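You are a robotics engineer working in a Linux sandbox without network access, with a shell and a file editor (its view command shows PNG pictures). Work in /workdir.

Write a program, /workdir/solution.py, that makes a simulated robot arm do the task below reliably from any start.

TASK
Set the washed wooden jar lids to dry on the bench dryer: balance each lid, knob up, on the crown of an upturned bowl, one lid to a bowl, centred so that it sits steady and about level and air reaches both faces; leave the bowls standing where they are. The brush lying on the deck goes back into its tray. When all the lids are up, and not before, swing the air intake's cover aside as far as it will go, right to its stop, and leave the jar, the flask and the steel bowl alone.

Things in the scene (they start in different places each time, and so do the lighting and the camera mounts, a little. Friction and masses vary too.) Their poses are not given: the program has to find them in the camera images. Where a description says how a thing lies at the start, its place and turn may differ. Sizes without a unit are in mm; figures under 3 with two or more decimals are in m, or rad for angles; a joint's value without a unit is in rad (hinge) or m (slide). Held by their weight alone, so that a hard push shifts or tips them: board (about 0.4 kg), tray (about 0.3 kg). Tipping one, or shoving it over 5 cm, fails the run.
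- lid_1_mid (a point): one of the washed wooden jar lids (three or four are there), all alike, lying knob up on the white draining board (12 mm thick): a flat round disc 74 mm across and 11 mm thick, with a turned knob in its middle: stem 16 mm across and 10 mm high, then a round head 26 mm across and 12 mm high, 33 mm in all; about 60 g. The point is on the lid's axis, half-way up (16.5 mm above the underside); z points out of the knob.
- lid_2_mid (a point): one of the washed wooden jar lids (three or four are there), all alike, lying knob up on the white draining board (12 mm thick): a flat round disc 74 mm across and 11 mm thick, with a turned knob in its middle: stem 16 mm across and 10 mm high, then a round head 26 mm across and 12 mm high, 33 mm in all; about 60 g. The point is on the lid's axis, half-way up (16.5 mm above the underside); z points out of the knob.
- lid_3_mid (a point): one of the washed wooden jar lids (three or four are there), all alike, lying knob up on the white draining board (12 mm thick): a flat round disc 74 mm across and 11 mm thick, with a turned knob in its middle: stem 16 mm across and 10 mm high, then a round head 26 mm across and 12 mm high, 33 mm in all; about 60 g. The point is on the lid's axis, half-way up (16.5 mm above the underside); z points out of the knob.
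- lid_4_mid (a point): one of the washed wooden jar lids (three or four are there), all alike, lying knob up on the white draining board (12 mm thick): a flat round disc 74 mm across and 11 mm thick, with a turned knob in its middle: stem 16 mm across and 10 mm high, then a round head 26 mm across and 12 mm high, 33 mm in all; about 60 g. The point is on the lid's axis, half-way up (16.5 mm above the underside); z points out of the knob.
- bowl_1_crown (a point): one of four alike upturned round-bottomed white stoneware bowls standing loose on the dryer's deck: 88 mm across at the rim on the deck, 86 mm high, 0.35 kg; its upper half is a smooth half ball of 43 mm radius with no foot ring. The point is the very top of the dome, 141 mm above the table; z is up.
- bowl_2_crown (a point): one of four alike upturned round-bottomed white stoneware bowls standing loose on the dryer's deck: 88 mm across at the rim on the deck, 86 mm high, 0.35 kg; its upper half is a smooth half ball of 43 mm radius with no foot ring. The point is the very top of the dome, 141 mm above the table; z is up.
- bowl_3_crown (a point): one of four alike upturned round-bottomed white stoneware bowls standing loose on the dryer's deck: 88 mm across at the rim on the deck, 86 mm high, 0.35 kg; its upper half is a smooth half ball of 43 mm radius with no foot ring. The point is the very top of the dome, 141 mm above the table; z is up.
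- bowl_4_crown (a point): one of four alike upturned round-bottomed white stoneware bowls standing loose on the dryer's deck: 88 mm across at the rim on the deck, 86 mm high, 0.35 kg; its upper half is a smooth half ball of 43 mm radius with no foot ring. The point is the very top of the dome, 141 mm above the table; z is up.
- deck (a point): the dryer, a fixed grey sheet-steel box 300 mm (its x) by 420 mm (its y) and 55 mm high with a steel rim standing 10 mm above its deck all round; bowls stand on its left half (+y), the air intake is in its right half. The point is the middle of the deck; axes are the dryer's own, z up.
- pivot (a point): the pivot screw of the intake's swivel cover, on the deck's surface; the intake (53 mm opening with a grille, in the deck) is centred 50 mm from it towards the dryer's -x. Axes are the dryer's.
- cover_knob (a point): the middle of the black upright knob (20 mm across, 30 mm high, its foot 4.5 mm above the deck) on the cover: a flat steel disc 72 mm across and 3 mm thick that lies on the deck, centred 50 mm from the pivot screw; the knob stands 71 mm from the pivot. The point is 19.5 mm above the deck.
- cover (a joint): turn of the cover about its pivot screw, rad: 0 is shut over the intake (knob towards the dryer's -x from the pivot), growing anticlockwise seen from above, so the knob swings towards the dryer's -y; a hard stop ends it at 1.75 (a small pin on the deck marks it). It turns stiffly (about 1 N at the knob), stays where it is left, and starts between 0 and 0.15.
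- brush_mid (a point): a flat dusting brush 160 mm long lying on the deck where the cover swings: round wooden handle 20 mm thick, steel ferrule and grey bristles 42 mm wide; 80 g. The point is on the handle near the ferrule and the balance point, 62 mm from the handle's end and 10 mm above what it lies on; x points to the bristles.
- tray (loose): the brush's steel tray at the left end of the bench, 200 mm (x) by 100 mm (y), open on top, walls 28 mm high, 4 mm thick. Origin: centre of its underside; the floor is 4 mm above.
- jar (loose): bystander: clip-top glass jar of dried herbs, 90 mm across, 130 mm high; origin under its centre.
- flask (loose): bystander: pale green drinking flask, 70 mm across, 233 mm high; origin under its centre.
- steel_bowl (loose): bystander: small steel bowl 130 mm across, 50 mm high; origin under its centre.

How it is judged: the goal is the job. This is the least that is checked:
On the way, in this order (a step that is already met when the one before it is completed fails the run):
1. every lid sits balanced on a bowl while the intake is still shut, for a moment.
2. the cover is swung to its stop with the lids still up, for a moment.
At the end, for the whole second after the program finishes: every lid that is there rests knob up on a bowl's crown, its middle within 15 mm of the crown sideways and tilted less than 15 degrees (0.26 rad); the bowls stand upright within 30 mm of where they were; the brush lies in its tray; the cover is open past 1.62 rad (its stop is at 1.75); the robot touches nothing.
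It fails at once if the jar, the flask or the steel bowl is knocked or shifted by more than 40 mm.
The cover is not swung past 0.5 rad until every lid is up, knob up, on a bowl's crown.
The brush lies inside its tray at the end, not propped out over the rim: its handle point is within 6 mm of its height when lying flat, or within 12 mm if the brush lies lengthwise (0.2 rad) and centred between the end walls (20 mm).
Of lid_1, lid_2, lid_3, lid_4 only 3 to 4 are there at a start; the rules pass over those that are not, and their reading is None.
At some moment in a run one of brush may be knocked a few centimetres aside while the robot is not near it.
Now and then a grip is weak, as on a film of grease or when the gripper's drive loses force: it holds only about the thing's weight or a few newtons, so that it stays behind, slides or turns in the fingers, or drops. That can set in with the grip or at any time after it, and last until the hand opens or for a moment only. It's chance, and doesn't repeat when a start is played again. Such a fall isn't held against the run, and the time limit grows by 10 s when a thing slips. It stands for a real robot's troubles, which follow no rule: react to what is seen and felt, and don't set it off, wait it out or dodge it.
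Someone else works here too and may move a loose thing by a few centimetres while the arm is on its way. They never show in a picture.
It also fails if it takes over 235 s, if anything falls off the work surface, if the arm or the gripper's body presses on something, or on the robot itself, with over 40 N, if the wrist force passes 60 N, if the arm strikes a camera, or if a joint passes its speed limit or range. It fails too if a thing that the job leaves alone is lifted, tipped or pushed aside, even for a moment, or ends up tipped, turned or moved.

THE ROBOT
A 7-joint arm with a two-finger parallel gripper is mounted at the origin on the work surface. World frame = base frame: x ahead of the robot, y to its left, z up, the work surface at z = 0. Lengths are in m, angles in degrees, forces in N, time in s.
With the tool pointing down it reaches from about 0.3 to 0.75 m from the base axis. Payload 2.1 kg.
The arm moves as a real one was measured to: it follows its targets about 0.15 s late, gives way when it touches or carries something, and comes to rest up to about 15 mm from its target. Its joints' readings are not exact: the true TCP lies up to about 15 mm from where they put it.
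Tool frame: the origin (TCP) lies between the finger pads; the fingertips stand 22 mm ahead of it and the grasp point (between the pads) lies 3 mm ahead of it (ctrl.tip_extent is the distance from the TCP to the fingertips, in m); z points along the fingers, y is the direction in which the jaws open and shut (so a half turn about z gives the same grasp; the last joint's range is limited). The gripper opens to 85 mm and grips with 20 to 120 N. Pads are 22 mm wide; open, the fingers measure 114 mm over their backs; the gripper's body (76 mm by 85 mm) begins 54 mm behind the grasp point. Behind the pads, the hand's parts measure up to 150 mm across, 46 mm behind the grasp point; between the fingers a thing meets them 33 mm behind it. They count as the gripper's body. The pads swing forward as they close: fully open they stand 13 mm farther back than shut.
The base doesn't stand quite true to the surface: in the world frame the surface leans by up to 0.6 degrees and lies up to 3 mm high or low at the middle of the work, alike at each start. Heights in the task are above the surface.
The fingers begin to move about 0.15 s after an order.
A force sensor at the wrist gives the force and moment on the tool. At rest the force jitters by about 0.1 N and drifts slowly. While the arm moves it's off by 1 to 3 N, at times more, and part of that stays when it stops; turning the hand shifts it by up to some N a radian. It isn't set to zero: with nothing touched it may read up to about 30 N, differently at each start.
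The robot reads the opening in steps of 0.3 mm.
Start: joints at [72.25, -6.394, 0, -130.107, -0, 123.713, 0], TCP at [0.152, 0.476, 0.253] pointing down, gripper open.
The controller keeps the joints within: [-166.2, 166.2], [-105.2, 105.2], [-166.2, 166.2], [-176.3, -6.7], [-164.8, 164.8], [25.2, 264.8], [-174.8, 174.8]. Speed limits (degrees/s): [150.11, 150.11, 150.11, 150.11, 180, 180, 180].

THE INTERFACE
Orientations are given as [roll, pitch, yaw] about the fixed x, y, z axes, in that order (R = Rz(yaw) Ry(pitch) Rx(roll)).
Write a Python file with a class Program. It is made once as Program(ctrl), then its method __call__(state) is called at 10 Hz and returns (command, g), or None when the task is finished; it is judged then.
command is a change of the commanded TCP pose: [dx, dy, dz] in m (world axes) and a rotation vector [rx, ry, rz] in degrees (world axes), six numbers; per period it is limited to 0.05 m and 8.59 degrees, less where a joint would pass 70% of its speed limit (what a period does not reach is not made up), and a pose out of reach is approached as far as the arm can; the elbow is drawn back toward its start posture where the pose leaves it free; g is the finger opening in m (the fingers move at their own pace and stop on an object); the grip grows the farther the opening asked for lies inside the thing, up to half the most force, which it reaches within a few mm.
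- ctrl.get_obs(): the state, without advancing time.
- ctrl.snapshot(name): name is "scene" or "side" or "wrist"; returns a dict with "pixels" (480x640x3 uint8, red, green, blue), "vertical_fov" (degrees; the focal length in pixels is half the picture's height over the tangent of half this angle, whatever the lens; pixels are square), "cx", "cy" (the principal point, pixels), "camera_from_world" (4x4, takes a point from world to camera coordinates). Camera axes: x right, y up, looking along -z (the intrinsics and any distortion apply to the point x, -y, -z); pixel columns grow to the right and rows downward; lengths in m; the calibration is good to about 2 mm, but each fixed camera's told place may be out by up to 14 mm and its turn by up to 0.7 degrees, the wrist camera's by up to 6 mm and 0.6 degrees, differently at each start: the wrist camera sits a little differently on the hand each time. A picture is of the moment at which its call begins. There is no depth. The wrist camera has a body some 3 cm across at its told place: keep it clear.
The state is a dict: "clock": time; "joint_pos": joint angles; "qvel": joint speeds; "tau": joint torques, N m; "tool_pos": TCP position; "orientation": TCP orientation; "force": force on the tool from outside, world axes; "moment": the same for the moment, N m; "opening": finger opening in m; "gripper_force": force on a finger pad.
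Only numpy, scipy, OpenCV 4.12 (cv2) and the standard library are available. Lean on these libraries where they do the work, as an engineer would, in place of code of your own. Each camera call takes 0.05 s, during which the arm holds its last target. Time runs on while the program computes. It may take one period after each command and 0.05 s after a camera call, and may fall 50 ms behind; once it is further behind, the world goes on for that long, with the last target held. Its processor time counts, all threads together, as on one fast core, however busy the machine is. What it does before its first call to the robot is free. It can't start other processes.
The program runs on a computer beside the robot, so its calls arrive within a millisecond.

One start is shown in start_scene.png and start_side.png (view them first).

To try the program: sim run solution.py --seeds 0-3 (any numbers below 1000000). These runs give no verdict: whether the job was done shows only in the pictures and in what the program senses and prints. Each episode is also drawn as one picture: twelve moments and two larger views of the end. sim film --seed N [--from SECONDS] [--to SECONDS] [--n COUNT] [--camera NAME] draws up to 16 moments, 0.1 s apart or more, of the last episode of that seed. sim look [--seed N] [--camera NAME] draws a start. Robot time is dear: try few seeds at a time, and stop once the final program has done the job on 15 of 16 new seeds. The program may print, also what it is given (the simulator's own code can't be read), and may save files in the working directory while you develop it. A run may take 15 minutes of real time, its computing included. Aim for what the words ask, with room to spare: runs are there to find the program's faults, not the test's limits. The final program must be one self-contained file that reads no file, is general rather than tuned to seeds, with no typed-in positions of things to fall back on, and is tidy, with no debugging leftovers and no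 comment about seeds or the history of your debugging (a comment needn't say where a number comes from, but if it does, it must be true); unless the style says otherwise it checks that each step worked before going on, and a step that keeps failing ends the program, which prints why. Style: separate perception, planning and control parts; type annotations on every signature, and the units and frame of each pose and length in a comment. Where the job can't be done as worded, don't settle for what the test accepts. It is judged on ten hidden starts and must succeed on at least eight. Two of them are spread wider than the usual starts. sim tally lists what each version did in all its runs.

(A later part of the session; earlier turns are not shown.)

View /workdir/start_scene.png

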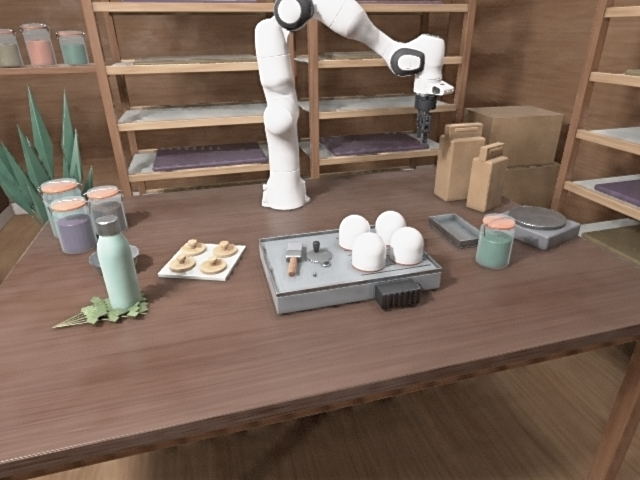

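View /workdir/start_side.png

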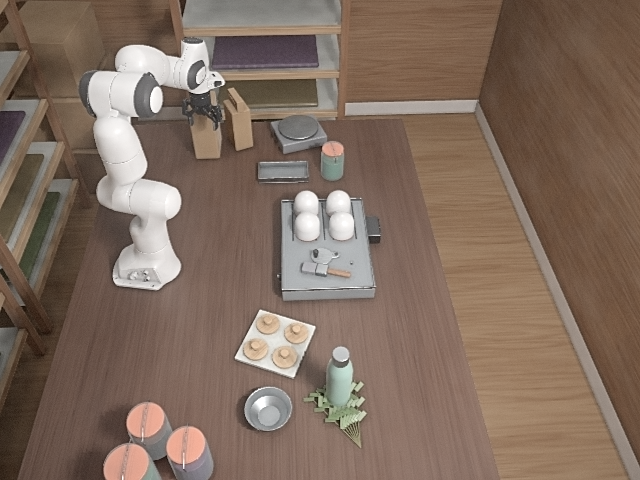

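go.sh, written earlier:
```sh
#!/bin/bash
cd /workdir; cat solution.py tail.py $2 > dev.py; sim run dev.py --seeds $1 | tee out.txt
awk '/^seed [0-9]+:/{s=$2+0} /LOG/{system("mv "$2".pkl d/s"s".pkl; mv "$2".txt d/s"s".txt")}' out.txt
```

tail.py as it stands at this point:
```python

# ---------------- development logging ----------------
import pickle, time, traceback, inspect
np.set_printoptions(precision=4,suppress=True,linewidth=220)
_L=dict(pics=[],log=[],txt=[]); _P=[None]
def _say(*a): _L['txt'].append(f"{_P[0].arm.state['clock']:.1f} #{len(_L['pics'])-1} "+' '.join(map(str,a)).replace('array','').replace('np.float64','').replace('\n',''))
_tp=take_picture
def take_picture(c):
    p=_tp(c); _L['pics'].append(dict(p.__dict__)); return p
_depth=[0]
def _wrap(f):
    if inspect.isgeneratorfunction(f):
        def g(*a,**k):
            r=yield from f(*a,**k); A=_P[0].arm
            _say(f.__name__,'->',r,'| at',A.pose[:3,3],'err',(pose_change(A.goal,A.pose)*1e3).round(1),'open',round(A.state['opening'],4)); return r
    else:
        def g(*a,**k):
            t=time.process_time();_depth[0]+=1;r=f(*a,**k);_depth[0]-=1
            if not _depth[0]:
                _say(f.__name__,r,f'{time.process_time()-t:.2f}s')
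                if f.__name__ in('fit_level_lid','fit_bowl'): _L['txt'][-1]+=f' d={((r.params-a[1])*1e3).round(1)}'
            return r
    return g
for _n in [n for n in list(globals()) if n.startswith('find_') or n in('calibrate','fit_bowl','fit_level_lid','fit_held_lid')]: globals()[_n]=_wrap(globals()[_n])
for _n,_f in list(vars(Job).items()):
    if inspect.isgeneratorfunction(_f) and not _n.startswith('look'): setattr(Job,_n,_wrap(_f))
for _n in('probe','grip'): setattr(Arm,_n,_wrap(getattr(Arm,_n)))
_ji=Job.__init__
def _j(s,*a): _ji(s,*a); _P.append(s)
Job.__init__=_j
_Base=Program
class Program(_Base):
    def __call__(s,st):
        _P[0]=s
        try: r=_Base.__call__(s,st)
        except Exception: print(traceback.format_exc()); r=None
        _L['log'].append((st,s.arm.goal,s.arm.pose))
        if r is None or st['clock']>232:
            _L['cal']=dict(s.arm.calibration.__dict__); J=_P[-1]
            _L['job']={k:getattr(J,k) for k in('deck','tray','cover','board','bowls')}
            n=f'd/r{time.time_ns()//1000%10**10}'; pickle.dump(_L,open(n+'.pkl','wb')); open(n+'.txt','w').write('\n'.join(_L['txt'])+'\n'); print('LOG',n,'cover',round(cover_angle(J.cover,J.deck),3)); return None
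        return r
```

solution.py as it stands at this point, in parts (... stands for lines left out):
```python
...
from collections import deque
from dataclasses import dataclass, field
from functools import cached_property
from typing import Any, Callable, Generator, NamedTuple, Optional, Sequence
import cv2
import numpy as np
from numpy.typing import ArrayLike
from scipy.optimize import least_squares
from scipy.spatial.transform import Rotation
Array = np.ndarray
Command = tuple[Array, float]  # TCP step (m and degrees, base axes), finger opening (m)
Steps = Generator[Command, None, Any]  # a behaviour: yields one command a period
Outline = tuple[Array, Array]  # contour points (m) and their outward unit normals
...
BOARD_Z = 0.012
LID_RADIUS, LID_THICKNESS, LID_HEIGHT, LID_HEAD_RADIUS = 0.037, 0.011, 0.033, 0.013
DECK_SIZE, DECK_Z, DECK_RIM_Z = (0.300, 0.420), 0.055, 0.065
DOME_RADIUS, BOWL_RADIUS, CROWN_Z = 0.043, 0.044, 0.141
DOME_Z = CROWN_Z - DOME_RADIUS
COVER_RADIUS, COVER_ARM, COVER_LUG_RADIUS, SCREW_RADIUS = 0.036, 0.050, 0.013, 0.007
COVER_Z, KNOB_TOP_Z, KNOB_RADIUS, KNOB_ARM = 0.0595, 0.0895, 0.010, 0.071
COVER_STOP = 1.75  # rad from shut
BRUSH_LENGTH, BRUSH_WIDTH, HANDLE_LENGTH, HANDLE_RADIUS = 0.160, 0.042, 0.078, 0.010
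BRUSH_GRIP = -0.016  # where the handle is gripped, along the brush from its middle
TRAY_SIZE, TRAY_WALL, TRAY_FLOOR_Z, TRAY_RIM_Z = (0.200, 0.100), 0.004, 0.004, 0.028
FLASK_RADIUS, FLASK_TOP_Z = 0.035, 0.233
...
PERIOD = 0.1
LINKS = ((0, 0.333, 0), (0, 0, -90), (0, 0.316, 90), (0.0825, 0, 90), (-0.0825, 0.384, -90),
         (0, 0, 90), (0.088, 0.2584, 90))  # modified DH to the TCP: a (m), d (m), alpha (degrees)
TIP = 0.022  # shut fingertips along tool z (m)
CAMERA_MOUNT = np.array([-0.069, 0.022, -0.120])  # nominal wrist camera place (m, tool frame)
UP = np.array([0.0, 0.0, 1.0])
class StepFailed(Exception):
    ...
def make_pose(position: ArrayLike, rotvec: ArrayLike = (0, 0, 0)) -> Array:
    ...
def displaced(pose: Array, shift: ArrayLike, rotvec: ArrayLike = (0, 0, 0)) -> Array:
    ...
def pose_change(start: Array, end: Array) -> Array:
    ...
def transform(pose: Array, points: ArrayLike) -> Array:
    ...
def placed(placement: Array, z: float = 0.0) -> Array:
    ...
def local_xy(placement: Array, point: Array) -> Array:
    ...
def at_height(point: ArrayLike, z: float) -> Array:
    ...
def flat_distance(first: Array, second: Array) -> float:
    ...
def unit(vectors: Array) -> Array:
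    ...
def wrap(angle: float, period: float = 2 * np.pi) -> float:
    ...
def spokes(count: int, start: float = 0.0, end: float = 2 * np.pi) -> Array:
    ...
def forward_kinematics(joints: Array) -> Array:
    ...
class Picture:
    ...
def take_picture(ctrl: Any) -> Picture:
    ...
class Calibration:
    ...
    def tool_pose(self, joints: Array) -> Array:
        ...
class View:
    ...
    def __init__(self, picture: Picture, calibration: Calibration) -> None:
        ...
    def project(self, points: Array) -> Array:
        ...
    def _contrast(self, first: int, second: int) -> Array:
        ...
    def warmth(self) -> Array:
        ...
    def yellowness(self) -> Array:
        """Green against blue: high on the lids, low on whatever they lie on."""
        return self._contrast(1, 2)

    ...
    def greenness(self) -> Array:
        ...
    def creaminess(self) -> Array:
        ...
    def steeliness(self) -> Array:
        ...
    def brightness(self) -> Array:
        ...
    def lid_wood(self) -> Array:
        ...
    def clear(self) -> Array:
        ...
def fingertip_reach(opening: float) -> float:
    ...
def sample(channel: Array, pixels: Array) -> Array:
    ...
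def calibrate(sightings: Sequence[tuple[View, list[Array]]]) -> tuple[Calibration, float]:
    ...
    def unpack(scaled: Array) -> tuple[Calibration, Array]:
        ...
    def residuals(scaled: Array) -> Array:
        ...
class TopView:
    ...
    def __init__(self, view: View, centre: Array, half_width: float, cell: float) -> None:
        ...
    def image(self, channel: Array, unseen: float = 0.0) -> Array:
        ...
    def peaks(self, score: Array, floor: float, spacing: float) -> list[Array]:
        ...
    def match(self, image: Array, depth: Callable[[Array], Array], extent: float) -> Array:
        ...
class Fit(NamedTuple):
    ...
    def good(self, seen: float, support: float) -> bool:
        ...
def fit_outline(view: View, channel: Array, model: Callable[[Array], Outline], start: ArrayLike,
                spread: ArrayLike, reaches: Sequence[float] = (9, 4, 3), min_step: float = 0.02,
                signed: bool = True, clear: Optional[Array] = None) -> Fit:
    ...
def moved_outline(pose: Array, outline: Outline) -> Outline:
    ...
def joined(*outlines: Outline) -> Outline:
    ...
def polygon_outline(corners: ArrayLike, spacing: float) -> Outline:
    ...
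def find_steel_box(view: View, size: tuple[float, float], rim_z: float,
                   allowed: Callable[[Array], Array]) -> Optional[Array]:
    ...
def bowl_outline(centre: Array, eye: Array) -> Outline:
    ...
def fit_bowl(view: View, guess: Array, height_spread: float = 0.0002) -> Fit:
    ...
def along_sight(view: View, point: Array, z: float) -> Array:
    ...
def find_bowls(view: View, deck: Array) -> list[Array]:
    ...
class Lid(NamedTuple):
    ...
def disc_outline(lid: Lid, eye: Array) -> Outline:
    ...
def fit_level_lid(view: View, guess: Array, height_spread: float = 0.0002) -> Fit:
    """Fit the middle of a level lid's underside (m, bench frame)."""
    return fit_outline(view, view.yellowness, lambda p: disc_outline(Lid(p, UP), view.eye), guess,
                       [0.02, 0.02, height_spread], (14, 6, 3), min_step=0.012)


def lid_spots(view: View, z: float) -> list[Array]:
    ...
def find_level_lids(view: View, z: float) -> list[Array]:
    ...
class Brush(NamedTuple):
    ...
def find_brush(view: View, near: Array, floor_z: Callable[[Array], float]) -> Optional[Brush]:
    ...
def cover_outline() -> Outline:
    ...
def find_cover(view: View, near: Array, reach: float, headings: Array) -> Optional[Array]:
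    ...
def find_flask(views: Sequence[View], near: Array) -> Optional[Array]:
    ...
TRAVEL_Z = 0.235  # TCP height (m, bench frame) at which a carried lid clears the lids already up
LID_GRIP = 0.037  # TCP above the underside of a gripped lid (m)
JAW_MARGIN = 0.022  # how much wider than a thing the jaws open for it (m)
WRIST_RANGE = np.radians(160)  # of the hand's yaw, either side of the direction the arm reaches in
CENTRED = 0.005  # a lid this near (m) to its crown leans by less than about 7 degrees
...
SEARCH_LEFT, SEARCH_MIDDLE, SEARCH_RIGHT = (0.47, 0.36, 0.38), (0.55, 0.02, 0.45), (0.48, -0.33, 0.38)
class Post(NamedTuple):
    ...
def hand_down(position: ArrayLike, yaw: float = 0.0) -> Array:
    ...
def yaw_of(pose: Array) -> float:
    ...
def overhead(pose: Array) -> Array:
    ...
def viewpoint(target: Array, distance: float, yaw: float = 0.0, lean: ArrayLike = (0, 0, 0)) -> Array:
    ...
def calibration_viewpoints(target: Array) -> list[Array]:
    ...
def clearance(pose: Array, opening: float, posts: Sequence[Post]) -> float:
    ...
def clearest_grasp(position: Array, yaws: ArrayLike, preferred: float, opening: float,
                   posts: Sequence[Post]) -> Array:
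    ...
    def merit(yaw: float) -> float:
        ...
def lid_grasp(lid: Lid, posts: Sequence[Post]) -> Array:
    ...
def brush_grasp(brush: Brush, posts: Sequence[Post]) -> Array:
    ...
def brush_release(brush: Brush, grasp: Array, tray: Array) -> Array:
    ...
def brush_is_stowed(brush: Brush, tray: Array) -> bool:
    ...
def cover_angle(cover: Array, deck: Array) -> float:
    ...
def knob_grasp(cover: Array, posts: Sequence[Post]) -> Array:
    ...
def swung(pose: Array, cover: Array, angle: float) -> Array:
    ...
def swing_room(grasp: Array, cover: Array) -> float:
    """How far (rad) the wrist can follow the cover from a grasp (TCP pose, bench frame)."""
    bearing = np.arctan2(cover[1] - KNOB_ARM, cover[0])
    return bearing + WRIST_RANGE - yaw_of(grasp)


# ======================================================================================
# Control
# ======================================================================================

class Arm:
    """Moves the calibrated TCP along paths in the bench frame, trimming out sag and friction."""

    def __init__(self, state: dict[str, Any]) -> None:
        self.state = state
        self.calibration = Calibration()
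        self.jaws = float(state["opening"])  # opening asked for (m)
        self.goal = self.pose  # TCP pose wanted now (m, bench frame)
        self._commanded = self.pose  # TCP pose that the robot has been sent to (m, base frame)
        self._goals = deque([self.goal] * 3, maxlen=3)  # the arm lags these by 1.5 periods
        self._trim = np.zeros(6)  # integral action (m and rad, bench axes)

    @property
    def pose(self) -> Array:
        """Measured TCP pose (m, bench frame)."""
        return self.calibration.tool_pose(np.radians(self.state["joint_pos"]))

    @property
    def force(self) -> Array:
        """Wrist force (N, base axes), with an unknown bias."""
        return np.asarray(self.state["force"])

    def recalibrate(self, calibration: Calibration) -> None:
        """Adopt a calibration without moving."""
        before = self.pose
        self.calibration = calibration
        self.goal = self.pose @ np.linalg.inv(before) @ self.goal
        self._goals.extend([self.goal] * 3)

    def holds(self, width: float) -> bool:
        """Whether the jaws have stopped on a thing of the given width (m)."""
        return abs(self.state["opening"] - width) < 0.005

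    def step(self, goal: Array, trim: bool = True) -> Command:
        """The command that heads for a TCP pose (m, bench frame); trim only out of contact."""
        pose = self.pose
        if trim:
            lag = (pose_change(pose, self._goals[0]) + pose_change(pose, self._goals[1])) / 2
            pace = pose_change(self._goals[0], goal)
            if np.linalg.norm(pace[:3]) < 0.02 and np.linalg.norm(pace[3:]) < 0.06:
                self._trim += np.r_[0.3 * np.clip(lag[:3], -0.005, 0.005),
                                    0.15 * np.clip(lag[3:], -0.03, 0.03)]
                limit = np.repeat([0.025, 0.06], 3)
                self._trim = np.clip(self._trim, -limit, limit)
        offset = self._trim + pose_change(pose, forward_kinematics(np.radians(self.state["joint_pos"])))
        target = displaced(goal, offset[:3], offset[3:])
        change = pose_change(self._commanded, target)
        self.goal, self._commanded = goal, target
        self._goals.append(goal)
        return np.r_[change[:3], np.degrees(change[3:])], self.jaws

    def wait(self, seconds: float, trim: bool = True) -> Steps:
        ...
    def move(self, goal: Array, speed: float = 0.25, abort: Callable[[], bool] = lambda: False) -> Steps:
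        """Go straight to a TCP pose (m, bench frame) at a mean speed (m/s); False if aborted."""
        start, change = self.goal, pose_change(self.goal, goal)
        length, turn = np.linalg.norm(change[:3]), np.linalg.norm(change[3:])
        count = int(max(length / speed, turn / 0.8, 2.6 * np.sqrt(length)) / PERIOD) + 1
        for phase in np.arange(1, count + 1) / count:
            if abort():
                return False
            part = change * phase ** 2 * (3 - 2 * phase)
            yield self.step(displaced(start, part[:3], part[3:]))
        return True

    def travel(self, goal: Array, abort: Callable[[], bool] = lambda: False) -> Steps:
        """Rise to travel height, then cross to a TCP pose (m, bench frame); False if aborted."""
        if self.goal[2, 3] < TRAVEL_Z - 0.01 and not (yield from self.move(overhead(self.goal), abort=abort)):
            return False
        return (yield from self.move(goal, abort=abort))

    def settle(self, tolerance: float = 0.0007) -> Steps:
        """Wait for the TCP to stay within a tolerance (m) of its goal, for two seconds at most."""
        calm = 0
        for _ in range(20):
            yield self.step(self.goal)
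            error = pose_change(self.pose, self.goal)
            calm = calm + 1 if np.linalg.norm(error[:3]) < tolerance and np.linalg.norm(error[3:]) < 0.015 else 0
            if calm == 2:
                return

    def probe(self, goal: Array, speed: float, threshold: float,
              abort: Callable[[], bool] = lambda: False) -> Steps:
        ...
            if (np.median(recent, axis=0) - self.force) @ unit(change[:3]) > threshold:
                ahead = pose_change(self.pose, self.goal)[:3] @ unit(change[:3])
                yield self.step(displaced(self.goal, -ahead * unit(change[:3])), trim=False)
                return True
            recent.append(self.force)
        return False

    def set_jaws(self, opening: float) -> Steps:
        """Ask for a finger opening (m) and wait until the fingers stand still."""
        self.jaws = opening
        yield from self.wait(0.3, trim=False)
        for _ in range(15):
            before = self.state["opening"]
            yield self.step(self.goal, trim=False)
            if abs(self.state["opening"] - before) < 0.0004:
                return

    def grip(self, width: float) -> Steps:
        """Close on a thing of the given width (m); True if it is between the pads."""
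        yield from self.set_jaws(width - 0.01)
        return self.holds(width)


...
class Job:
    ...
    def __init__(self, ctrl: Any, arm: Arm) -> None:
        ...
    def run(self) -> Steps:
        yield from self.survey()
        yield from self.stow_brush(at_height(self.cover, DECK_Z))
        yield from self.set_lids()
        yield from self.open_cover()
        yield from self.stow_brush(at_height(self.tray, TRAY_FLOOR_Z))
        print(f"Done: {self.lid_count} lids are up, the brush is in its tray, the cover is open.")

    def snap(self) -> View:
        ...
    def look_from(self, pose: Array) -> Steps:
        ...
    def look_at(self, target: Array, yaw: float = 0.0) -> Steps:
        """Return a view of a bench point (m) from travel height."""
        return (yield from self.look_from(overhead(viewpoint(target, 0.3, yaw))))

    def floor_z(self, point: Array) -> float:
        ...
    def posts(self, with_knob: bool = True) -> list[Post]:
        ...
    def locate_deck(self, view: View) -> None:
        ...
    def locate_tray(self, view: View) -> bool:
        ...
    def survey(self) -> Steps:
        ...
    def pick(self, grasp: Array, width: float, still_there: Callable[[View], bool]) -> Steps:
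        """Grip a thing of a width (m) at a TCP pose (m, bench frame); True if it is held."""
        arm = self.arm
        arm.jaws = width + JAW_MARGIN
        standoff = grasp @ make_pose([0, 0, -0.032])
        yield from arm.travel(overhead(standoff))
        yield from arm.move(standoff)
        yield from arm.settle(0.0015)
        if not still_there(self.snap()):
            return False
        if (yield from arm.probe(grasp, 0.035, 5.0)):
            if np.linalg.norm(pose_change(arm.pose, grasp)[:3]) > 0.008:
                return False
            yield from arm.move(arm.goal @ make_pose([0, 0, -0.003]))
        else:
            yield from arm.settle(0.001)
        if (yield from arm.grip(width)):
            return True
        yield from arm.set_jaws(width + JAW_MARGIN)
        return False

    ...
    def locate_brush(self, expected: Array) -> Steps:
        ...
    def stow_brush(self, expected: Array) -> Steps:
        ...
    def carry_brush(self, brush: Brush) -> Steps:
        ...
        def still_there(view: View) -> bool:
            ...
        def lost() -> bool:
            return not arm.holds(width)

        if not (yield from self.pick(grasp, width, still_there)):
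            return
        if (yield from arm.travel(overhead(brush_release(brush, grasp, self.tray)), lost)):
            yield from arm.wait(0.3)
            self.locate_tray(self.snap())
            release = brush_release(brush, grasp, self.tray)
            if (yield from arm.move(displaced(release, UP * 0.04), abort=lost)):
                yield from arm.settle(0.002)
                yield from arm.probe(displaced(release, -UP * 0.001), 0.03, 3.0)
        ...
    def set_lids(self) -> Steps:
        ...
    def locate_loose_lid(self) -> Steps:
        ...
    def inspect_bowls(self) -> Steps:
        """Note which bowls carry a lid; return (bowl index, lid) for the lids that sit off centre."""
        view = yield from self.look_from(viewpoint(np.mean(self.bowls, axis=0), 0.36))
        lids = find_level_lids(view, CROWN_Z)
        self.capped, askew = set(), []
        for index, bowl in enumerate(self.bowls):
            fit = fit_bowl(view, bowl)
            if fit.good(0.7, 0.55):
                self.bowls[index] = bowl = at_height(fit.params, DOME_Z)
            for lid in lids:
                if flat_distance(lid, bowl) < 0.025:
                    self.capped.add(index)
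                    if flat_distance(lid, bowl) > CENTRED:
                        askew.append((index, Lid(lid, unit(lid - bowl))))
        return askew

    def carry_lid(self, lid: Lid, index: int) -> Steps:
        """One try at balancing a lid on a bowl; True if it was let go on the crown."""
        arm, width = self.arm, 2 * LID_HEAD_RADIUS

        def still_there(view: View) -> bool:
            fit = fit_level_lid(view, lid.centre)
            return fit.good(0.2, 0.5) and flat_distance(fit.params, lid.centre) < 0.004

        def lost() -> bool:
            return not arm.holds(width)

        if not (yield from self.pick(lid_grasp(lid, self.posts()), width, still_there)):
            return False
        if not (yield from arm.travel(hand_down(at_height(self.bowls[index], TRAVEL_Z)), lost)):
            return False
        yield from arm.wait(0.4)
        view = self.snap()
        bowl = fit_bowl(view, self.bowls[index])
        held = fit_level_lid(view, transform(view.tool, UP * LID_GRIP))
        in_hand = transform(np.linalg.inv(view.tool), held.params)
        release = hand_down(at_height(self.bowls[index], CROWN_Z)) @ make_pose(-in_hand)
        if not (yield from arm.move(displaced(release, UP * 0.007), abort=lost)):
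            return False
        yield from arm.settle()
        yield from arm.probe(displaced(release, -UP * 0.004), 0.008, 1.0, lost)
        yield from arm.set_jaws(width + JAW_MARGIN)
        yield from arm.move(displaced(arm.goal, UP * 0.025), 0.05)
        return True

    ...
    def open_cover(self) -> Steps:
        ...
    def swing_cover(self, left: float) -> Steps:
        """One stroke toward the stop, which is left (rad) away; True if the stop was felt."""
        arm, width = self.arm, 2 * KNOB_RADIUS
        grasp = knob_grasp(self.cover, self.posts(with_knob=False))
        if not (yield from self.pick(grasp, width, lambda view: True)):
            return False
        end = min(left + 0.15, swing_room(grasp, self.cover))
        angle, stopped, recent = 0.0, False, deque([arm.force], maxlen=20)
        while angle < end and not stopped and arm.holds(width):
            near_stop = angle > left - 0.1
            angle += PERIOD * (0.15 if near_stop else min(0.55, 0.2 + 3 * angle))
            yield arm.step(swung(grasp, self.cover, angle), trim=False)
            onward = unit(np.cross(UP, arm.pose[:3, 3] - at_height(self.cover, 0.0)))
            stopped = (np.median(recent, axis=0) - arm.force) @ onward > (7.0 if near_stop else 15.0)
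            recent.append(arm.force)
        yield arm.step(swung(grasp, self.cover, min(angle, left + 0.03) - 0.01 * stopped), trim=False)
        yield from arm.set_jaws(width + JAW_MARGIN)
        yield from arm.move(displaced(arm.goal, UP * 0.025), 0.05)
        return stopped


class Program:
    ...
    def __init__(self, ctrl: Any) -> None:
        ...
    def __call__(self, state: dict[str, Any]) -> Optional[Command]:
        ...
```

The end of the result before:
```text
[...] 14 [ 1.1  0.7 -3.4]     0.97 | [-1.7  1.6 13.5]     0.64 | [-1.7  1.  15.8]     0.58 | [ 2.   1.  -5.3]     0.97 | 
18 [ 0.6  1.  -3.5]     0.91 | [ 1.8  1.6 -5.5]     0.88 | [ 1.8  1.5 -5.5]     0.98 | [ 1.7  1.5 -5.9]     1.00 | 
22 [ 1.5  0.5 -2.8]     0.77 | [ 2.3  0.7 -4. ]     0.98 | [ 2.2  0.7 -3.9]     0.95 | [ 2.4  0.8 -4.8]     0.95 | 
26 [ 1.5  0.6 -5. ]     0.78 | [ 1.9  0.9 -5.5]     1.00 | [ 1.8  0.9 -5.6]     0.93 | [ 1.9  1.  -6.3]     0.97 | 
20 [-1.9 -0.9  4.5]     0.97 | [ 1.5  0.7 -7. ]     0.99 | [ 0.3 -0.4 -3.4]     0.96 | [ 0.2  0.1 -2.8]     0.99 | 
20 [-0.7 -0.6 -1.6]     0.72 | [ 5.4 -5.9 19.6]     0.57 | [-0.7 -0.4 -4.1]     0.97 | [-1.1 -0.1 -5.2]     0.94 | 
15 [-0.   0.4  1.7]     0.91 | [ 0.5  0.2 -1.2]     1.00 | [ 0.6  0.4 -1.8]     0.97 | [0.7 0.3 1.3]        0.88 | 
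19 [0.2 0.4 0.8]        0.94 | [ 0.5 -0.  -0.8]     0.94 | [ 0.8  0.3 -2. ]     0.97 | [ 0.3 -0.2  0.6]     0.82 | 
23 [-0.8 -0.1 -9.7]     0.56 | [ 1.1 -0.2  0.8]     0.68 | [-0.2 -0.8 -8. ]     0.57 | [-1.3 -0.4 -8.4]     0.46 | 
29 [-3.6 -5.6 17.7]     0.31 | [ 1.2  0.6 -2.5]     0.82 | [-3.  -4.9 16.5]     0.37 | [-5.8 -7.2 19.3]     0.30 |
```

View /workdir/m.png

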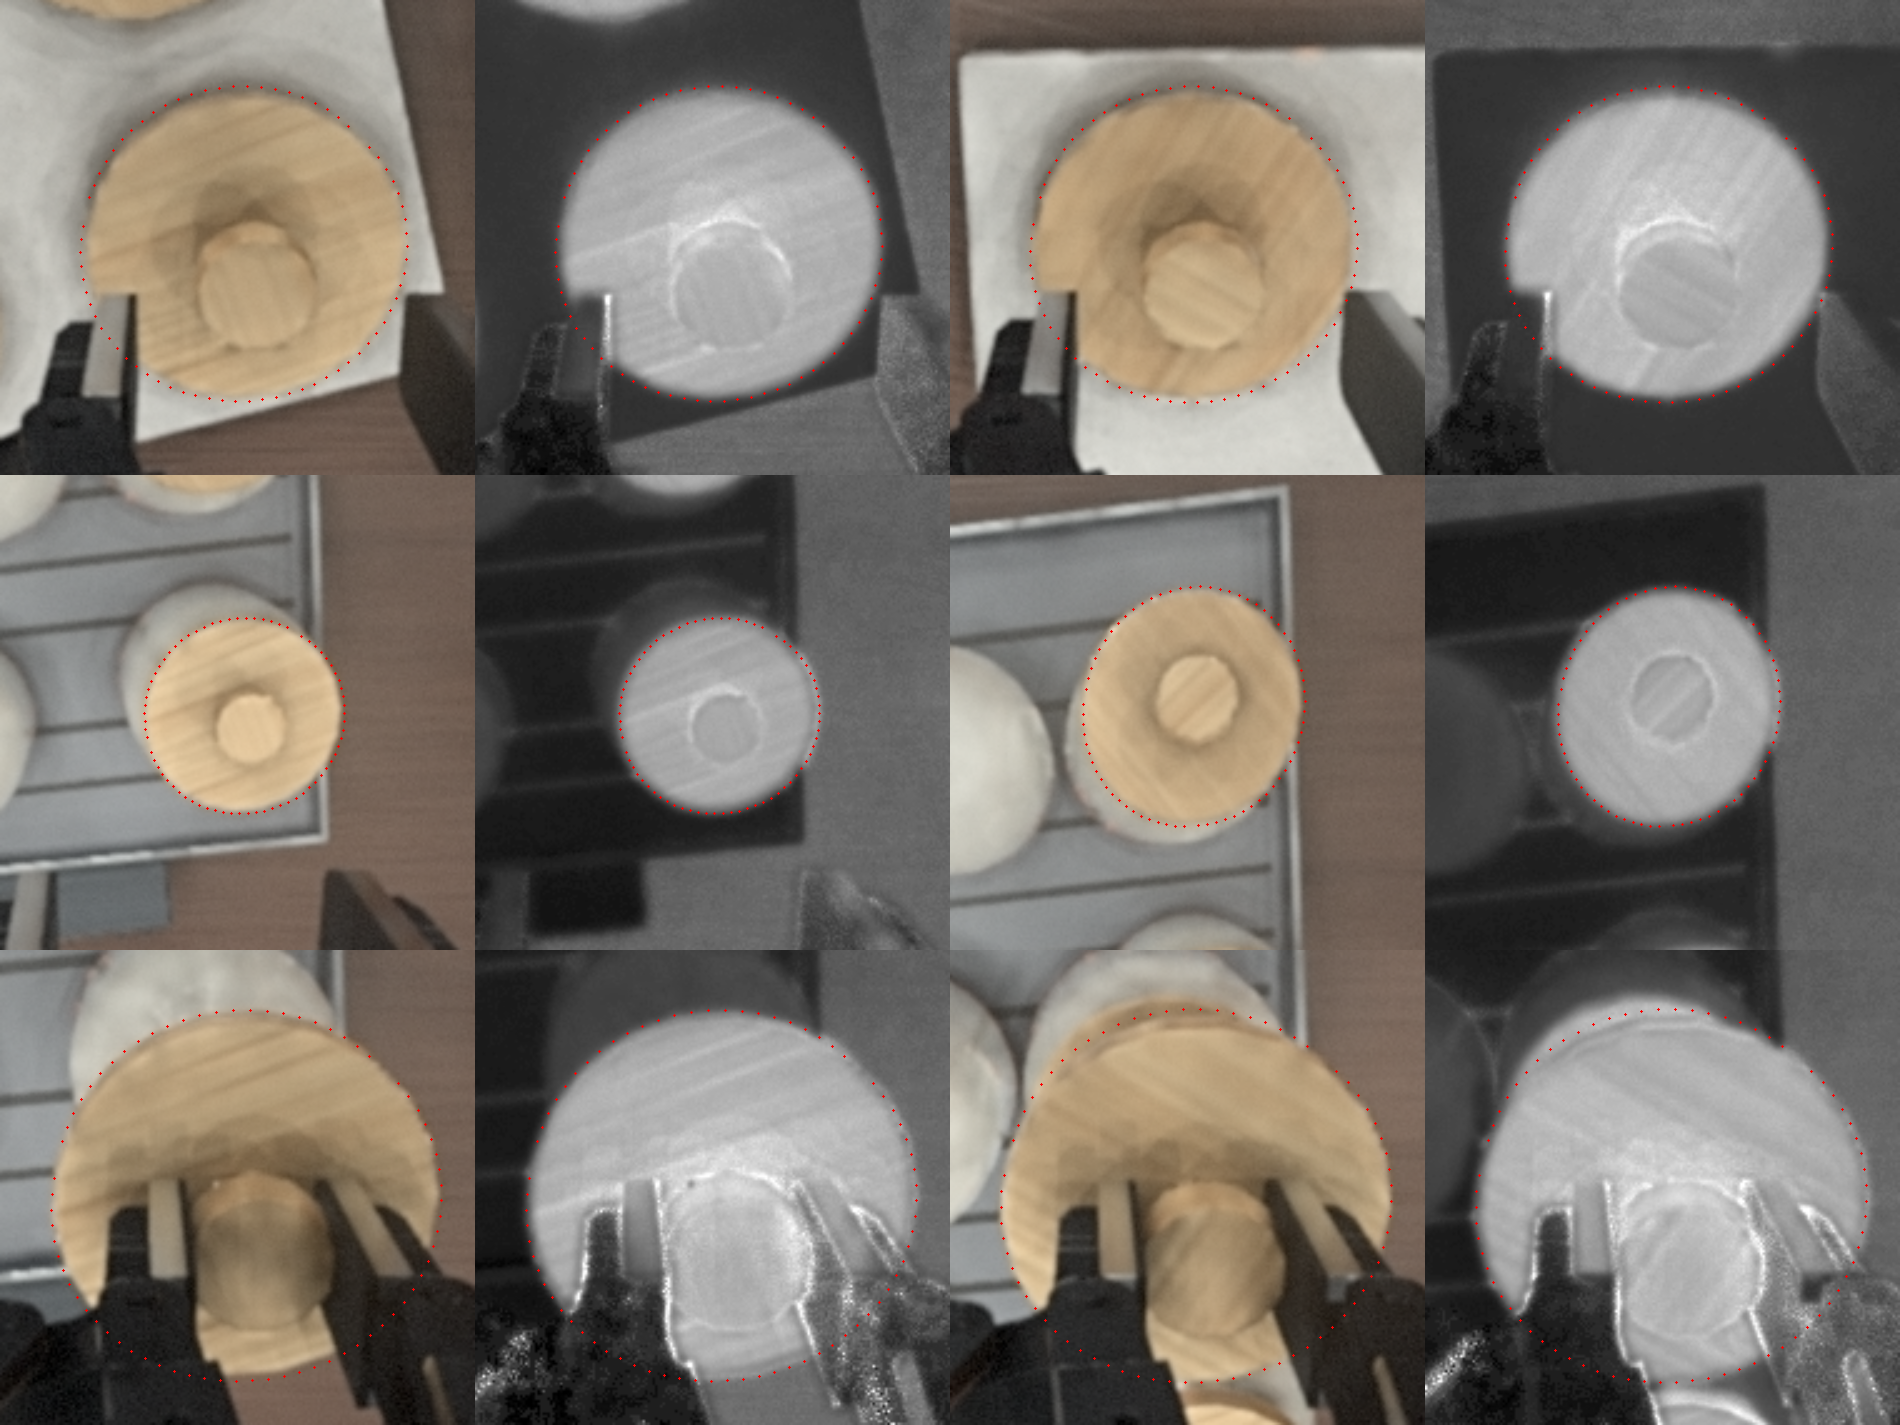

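```bash
cd /workdir; cat > ed.py <<'E'
class Ed:
    def __enter__(s): s.t=open('solution.py').read(); return s
    def __exit__(s,e,*a):
        if e is None: open('solution.py','w').write(s.t)
    def r(s,a,b):
        assert s.t.count(a)==1,(s.t.count(a),a); s.t=s.t.replace(a,b)
    def cut(s,a,b,new):
        assert s.t.count(a)==1,(s.t.count(a),a); i=s.t.index(a); j=s.t.index(b,i+1); s.t=s.t[:i]+new+s.t[j:]
E
python3 - <<'E'
from ed import Ed
with Ed() as e:
    e.r("        return self._contrast(1, 2)\n","        return cv2.GaussianBlur(self._contrast(1, 2), (0, 0), 1.3)\n")
    e.r("(14, 6, 3), min_step=0.012)","(14, 6, 4), min_step=0.01)")
    e.r("        self._trim = np.zeros(6)  # integral action (m and rad, bench axes)\n","""        self._trim = np.zeros(6)  # integral action (m and rad, bench axes)
        self._forces = deque([state["force"]], maxlen=20)  # recent wrist forces (N, base axes)
""")
    e.cut("    def force(self)","    def recalibrate",'''    def push(self) -> Array:
        """Force (N, base axes) that has lately come onto the tool; free of the sensor's bias."""
        return self.state["force"] - np.median(self._forces, axis=0)

''')
    e.r('''abs(self.state["opening"] - width) < 0.005''','''-0.007 < self.state["opening"] - width < 0.004''')
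    e.r("        self._goals.append(goal)\n","        self._goals.append(goal)\n        self._forces.append(self.state[\"force\"])\n")
    e.r('''            yield self.step(displaced(start, part[:3], part[3:]))
''','''            yield self.step(displaced(start, part[:3], part[3:]))
            if self.push @ unit(change[:3]) < -12:
                yield self.step(displaced(self.pose, -0.005 * unit(change[:3])), trim=False)
                yield from self.wait(0.3, trim=False)
                return False
''')
    e.r("at a mean speed (m/s); False if aborted.","at a mean speed (m/s); False if aborted or blocked.")
    e.cut("    def settle(","    def set_jaws",'''    def approach(self, goal: Array, touch: float, tolerance: float = 0.002, overrun: float = 0.0,
                 abort: Callable[[], bool] = lambda: False) -> Steps:
        """Close in on a TCP pose (m, bench frame), ever slower, until a force of touch (N) is felt.

        The last millimetres wait for the sideways error to be within tolerance (m), and the hand
        may overrun (m) the goal. Returns how far short of the goal (m) the hand stopped.
        """
        start, change = self.goal, pose_change(self.goal, goal)
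        length, direction = np.linalg.norm(change[:3]), unit(change[:3])
        done, speed, patience = 0.0, 0.0, 20
        while done < length + overrun and not abort():
            speed = min(speed + 0.025, np.clip(1.5 * (length - done), 0.009, 0.05))
            aside = np.linalg.norm(np.cross(pose_change(self.pose, goal)[:3], direction))
            if 0 < length - done < 0.004 and aside > tolerance and patience > 0:
                speed, patience = 0.001, patience - 1
            done = min(done + speed * PERIOD, length + overrun)
            yield self.step(displaced(start, direction * done, change[3:] * min(1, 2 * done / length)))
            if -self.push @ direction > touch + 60 * speed:
                ahead = pose_change(self.pose, self.goal)[:3] @ direction
                yield self.step(displaced(self.goal, -ahead * direction), trim=False)
                break
        return float(pose_change(self.goal, goal)[:3] @ direction)

''')
    e.r("self.set_jaws(width - 0.01)","self.set_jaws(width - 0.012)")
    e.cut("        yield from arm.move(standoff)\n","        if (yield from arm.grip(width))",'''        if not (yield from arm.move(standoff)):
            return False
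        yield from arm.wait(0.3)
        if not still_there(self.snap()):
            return False
        short = yield from arm.approach(grasp, touch=4.0)
        if short > 0.008:
            return False
        if short > 0.0005:
            yield from arm.move(arm.goal @ make_pose([0, 0, -0.003]))
''')
    e.cut("                yield from arm.settle(0.002)","        yield from arm.set_jaws","                yield from arm.approach(release, touch=2.0, overrun=0.002, abort=lost)\n")
    e.cut("        if not (yield from arm.move(displaced(release, UP * 0.007)","        yield from arm.set_jaws","""        yield from arm.move(overhead(release), abort=lost)
        yield from arm.approach(release, touch=0.8, tolerance=0.001, overrun=0.006, abort=lost)
""")
    e.r("            for lid in lids:\n                if flat_distance(lid, bowl) < 0.025:\n                    self.capped.add(index)\n","            if any(flat_distance(spot, bowl) < 0.025 for spot in lid_spots(view, CROWN_Z)):\n                self.capped.add(index)\n            for lid in lids:\n                if flat_distance(lid, bowl) < 0.025:\n")
    e.r("angle, stopped, recent = 0.0, False, deque([arm.force], maxlen=20)","angle, stopped = 0.0, False")
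    e.r("(np.median(recent, axis=0) - arm.force) @ onward","-arm.push @ onward")
    e.r("            recent.append(arm.force)\n","")
    e.r("yield from self.stow_brush(at_height(self.cover, DECK_Z))","yield from self.stow_brush(transform(placed(self.deck, DECK_Z), [0, -DECK_SIZE[1] / 4, 0]))")
    e.r("overhead(viewpoint(target, 0.3, yaw))","viewpoint(target, 0.4 - target[2], yaw)")
E
sed -i "s/('probe','grip')/('approach','grip')/" tail.py
time ./go.sh 2-5; tail -n +20 d/s5.txt | cut -c1-230
```

```text
seed 2: ran (94.11 s, 1.66 s of it while the program computed)
  peaks (forces smoothed over 0.04 s; joint_speed as a share of its limit): {'wrist_N': 8.46, 'joint_speed': 0.53}; upsets: ['tray was moved 19 mm at 27.4 s', 'brush knocked at 39.5 s']
  printed:
    Done: 3 lids are up, the brush is in its tray, the cover is open.
    LOG d/r6746548855 cover 1.756
seed 3: ran (127.58 s, 1.73 s of it while the program computed)
  peaks (forces smoothed over 0.04 s; joint_speed as a share of its limit): {'wrist_N': 7.81, 'joint_speed': 0.54}; upsets: ['tray was moved 25 mm at 25.6 s', 'brush knocked at 32.6 s']
  printed:
    Done: 4 lids are up, the brush is in its tray, the cover is open.
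    LOG d/r6761794227 cover 1.747
seed 4: ran (129.04 s, 1.59 s of it while the program computed)
  peaks (forces smoothed over 0.04 s; joint_speed as a share of its limit): {'wrist_N': 8.38, 'joint_speed': 0.5}
  printed:
    Done: 4 lids are up, the brush is in its tray, the cover is open.
    LOG d/r6760647714 cover 1.74
seed 5: ran (114.57 s, 1.72 s of it while the program computed)
  peaks (forces smoothed over 0.04 s; joint_speed as a share of its limit): {'wrist_N': 8.7, 'joint_speed': 0.52}; upsets: ['brush knocked at 19.1 s']
  printed:
    Done: 3 lids are up, the brush is in its tray, the cover is open.
    LOG d/r6755632839 cover 1.745
seed 2 drawn, picture: /workdir/pics/film_7_2.png
seed 3 drawn, picture: /workdir/pics/film_7_3.png
seed 4 drawn, picture: /workdir/pics/film_7_4.png
seed 5 drawn, picture: /workdir/pics/film_7_5.png
4 run
14.9 #7 find_bowls [([0.5242, 0.2048, 0.098 ]), ([0.637 , 0.2039, 0.098 ]), ([0.516 , 0.1014, 0.098 ]), ([0.6407, 0.0802, 0.098 ])] 0.03s
14.9 #7 find_bowls [([0.516 , 0.1013, 0.098 ]), ([0.5243, 0.2051, 0.098 ]), ([0.6374, 0.2037, 0.098 ]), ([0.6405, 0.0802, 0.098 ])] 0.04s
14.9 #7 find_bowls [([0.5243, 0.205 , 0.098 ]), ([0.516 , 0.1014, 0.098 ]), ([0.6375, 0.2038, 0.098 ]), ([0.6407, 0.0804, 0.098 ])] 0.03s
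14.9 #7 find_flask [ 0.524 -0.502  0.   ] 0.02s
18.0 #8 find_cover [ 0.6055 -0.0139  3.1547] 0.23s
18.0 #8 survey -> None | at [ 0.6163 -0.0374  0.2658] err [  0.9  -2.4   0.8   0.4 -26.2  22.7] open 0.0854
19.0 #9 find_brush Brush(placement=([ 0.4625, -0.0415,  4.7781]), z=(0.06466714068509358)) 0.05s
19.0 #9 locate_brush -> Brush(placement=([ 0.4625, -0.0415,  4.7781]), z=(0.06466714068509358)) | at [ 0.6159 -0.0358  0.2791] err [ 1.7 -0.8 -0.9 -4.8  1.1  4.8] open 0.0854
22.3 #10 find_brush None 0.01s
24.1 #10 approach -> 0.0 | at [ 0.4611 -0.0256  0.0804] err [-0.4 -0.1  0.7 -3.4 -0.2 -7.6] open 0.042
24.6 #10 grip -> False | at [ 0.4613 -0.0256  0.0789] err [-0.2 -0.1 -0.7 -2.8 -0.8 -4.2] open 0.0081
25.1 #10 pick -> False | at [ 0.4613 -0.0256  0.0789] err [-0.2 -0.1 -0.7 -2.8 -0.9 -4.2] open 0.042
25.1 #10 carry_brush -> None | at [ 0.4613 -0.0256  0.0789] err [-0.2 -0.1 -0.7 -2.8 -0.9 -4.2] open 0.042
28.5 #11 find_brush Brush(placement=([ 0.5205, -0.0569,  4.9571]), z=(0.06669478839572941)) 0.04s
28.5 #11 locate_brush -> Brush(placement=([ 0.5205, -0.0569,  4.9571]), z=(0.06669478839572941)) | at [ 0.5064 -0.0033  0.2794] err [  0.2   0.3  -0.6   2.6 -31.4  -1.4] open 0.042
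31.6 #12 find_brush None 0.03s
33.4 #12 approach -> 0.0 | at [ 0.5165 -0.0414  0.0823] err [-0.1 -0.   0.6  0.   0.2  0.1] open 0.042
33.9 #12 grip -> True | at [ 0.5175 -0.0412  0.0815] err [ 0.9  0.2 -0.2  0.1 -3.5 -0.1] open 0.0166
33.9 #12 pick -> True | at [ 0.5175 -0.0412  0.0815] err [ 0.9  0.2 -0.2  0.1 -3.5 -0.1] open 0.0166
37.1 #13 find_steel_box [ 0.4223  0.388  -0.054 ] 0.11s
40.5 #13 approach -> -0.0020000000000000018 | at [0.4072 0.3889 0.0293] err [ 0.9  0.1  2.3 -5.5 -5.7 -0.4] open 0.0166
41.0 #13 carry_brush -> None | at [0.4065 0.3896 0.0271] err [ 0.2  0.8  0.1 -3.7 -4.6 -7.9] open 0.042
43.3 #14 find_steel_box [ 0.4217  0.3869 -0.0538] 0.12s
43.3 #14 find_brush Brush(placement=([0.4281, 0.3893, 6.2425]), z=(0.012727597009056938)) 0.03s
43.3 #14 locate_brush -> Brush(placement=([0.4281, 0.3893, 6.2425]), z=(0.012727597009056938)) | at [0.4491 0.4119 0.2768] err [  1.4   0.3  -3.2   3.9 -22.4 -15.2] open 0.042
43.3 #14 stow_brush -> None | at [0.4491 0.4119 0.2768] err [  1.4   0.3  -3.2   3.9 -22.4 -15.2] open 0.042
46.9 #15 find_level_lids [([ 0.3398, -0.3592,  0.012 ]), ([ 0.3675, -0.2655,  0.012 ]), ([ 0.4291, -0.386 ,  0.012 ])] 0.03s
46.9 #15 locate_loose_lid -> Lid(centre=([ 0.3675, -0.2655,  0.012 ]), axis=([0., 0., 1.])) | at [ 0.4181 -0.3128  0.2823] err [-2.6  2.2  0.3 -7.4 19.3 -2.7] open 0.042
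49.1 #16 fit_level_lid Fit(params=([ 0.3667, -0.2657,  0.0119]), seen=0.5972222222222222, support=0.8372093023255814) 0.00s d=[-0.8 -0.3 -0.1]
51.0 #16 approach -> 0.0 | at [ 0.3676 -0.2654  0.0495] err [ 0.2  0.1  0.5  2.5 -1.2 -1.5] open 0.0481
51.5 #16 grip -> True | at [ 0.3682 -0.2655  0.0485] err [ 0.7  0.  -0.5  3.1 -4.4 -2.5] open 0.0234
51.5 #16 pick -> True | at [ 0.3682 -0.2655  0.0485] err [ 0.7  0.  -0.5  3.1 -4.4 -2.5] open 0.0234
55.2 #17 fit_bowl Fit(params=([0.6375, 0.2038, 0.098 ]), seen=0.4777777777777778, support=1.0) 0.00s d=[ 0.3  0.1 -0. ]
55.2 #17 fit_level_lid Fit(params=([0.6383, 0.2023, 0.1977]), seen=0.4722222222222222, support=0.7352941176470589) 0.01s d=[-1.7  1.2  0. ]
58.8 #17 approach -> -0.0019002250301132229 | at [0.6373 0.2017 0.176 ] err [-1.5 -0.7 -0.  -0.3 -2.  -0.5] open 0.0251
59.8 #17 carry_lid -> True | at [0.6444 0.2041 0.1943] err [  5.5   1.7  -6.7  10.  -31.9   0.2] open 0.0481
61.6 #18 find_level_lids [([0.6351, 0.2034, 0.141 ])] 0.02s
61.6 #18 fit_bowl Fit(params=([0.6377, 0.2035, 0.098 ]), seen=0.36666666666666664, support=0.9696969696969697) 0.00s d=[ 0.5 -0.1 -0. ]
61.6 #18 fit_bowl Fit(params=([0.5245, 0.205 , 0.098 ]), seen=1.0, support=0.8) 0.01s d=[ 0.  0. -0.]
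61.6 #18 fit_bowl Fit(params=([0.6408, 0.0803, 0.0979]), seen=1.0, support=0.8777777777777778) 0.00s d=[ 0.1  0.1 -0.1]
61.6 #18 fit_bowl Fit(params=([0.5162, 0.1015, 0.0979]), seen=1.0, support=0.9777777777777777) 0.00s d=[ 0.1  0.1 -0.1]
61.6 #18 inspect_bowls -> [] | at [0.6216 0.1693 0.3385] err [ -1.8  -0.3   0.5  -3.5 -10.4  -1.5] open 0.0481
64.2 #19 find_level_lids [([ 0.4292, -0.3862,  0.012 ]), ([ 0.3398, -0.3594,  0.012 ])] 0.03s
64.2 #19 locate_loose_lid -> Lid(centre=([ 0.3398, -0.3594,  0.012 ]), axis=([0., 0., 1.])) | at [ 0.4164 -0.3119  0.2822] err [-4.3  3.1  0.2 12.  20.3  1. ] open 0.0481
66.6 #20 fit_level_lid Fit(params=([ 0.3386, -0.3604,  0.0119]), seen=0.5972222222222222, support=0.9302325581395349) 0.00s d=[-1.2 -0.9 -0.1]
68.5 #20 approach -> 0.0 | at [ 0.34   -0.3591  0.0495] err [ 0.2  0.3  0.5  3.3 -3.4 -1.3] open 0.0481
69.0 #20 grip -> True | at [ 0.3405 -0.3593  0.0487] err [ 0.8  0.1 -0.3  3.5 -7.1 -2.4] open 0.0237
69.0 #20 pick -> True | at [ 0.3405 -0.3593  0.0487] err [ 0.8  0.1 -0.3  3.5 -7.1 -2.4] open 0.0237
69.5 #20 carry_lid -> False | at [ 0.3507 -0.3667  0.0975] err [ 10.9  -7.2 -44.5 -19.8 -38.4   8.3] open 0.0139
71.7 #21 find_level_lids [([ 0.4294, -0.3863,  0.012 ]), ([ 0.3417, -0.3641,  0.012 ])] 0.03s
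71.7 #21 locate_loose_lid -> Lid(centre=([ 0.3417, -0.3641,  0.012 ]), axis=([0., 0., 1.])) | at [ 0.4214 -0.3145  0.2797] err [  0.7   0.5  -2.3  -3.1 -29.2  13.3] open 0.0139
74.0 #22 fit_level_lid Fit(params=([ 0.3403, -0.3653,  0.0119]), seen=0.5972222222222222, support=0.9767441860465116) 0.00s d=[-1.4 -1.2 -0.1]
75.8 #22 approach -> 0.0 | at [ 0.3415 -0.3639  0.0497] err [-0.2  0.2  0.7 -0.3  0.5  0.6] open 0.0481
76.3 #22 grip -> True | at [ 0.3419 -0.3642  0.0488] err [ 0.2 -0.1 -0.2 -1.6 -1.4  0.3] open 0.0237
76.3 #22 pick -> True | at [ 0.3419 -0.3642  0.0488] err [ 0.2 -0.1 -0.2 -1.6 -1.4  0.3] open 0.0237
80.3 #23 fit_bowl Fit(params=([0.5239, 0.2048, 0.098 ]), seen=0.5, support=0.9555555555555556) 0.00s d=[-0.6 -0.2 -0. ]
80.3 #23 fit_level_lid Fit(params=([0.5252, 0.2064, 0.1974]), seen=0.4722222222222222, support=0.7352941176470589) 0.00s d=[-1.7  1.1  0.1]
84.5 #23 approach -> -0.002450763014365337 | at [0.5243 0.2031 0.1755] err [ -1.9  -0.8  -0.   -3.   -5.4 -15.3] open 0.0234
85.5 #23 carry_lid -> True | at [0.534  0.2069 0.1908] err [  7.8   3.   -9.6  11.7 -32.9  -8.2] open 0.0481
87.4 #24 find_level_lids [([0.6351, 0.2035, 0.141 ]), ([0.5229, 0.2035, 0.141 ])] 0.02s
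87.4 #24 fit_bowl Fit(params=([0.6376, 0.2037, 0.098 ]), seen=0.36666666666666664, support=0.9696969696969697) 0.00s d=[ 0.4  0.  -0. ]
87.4 #24 fit_bowl Fit(params=([0.5242, 0.2075, 0.098 ]), seen=0.35555555555555557, support=0.78125) 0.00s d=[-0.3  2.5 -0. ]
87.4 #24 fit_bowl Fit(params=([0.6409, 0.0803, 0.0979]), seen=1.0, support=0.9111111111111111) 0.00s d=[ 0.1  0.  -0.1]
87.4 #24 fit_bowl Fit(params=([0.5162, 0.1016, 0.0979]), seen=1.0, support=0.9888888888888889) 0.00s d=[ 0.   0.1 -0.1]
87.4 #24 inspect_bowls -> [] | at [0.623  0.169  0.3365] err [-0.4 -0.6 -1.5 -0.7 -9.4 -4.1] open 0.0481
87.4 #24 set_lids -> None | at [0.623  0.169  0.3365] err [-0.4 -0.6 -1.5 -0.7 -9.4 -4.1] open 0.0481
89.5 #25 find_cover [ 0.6059 -0.0135  3.1574] 0.01s
93.2 #26 approach -> 0.0 | at [ 0.5346 -0.0146  0.0951] err [-0.3 -0.   0.6  1.3 -0.3  6.6] open 0.042
93.8 #26 grip -> True | at [ 0.5351 -0.0145  0.0942] err [ 0.2  0.1 -0.3  1.6 -1.9  6.6] open 0.0176
93.8 #26 pick -> True | at [ 0.5351 -0.0145  0.0942] err [ 0.2  0.1 -0.3  1.6 -1.9  6.6] open 0.0176
96.8 #26 swing_cover -> False | at [ 0.5763 -0.0726  0.1079] err [  7.6   1.3 -11.6   8.9 -24.3  -9.7] open 0.042
100.0 #27 find_cover [ 0.606  -0.0137  4.1084] 0.01s
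104.0 #28 approach -> 0.0 | at [ 0.5653 -0.072   0.0951] err [-0.4  0.1  0.6  0.4 -0.5  0.3] open 0.042
104.5 #28 grip -> True | at [ 0.5658 -0.0725  0.0941] err [ 0.1 -0.4 -0.4  0.8 -2.5 -1.2] open 0.0176
104.5 #28 pick -> True | at [ 0.5658 -0.0725  0.0941] err [ 0.1 -0.4 -0.4  0.8 -2.5 -1.2] open 0.0176
108.7 #28 swing_cover -> False | at [ 0.6264 -0.0843  0.1104] err [  8.7  -0.6  -9.1   3.5 -29.3  -3.6] open 0.042
110.8 #29 find_cover [ 0.6061 -0.0134  4.8425] 0.01s
110.8 #29 open_cover -> None | at [ 0.5689 -0.0031  0.2784] err [-1.2 -0.6 -1.6 -4.  11.2  3.1] open 0.042
113.1 #30 find_steel_box [ 0.4217  0.3869 -0.0524] 0.12s
113.1 #30 find_brush Brush(placement=([0.4278, 0.3887, 6.2526]), z=(0.013173647918433468)) 0.03s
113.1 #30 locate_brush -> Brush(placement=([0.4278, 0.3887, 6.2526]), z=(0.013173647918433468)) | at [0.461  0.408  0.2802] err [ -2.   -0.9   0.2  20.6  -6.3 -11. ] open 0.042
113.1 #30 stow_brush -> None | at [0.461  0.408  0.2802] err [ -2.   -0.9   0.2  20.6  -6.3 -11. ] open 0.042
113.1 #30 run -> None | at [0.461  0.408  0.2802] err [ -2.   -0.9   0.2  20.6  -6.3 -11. ] open 0.042

real	2m20.027s
user	0m0.063s
sys	0m0.024s
```

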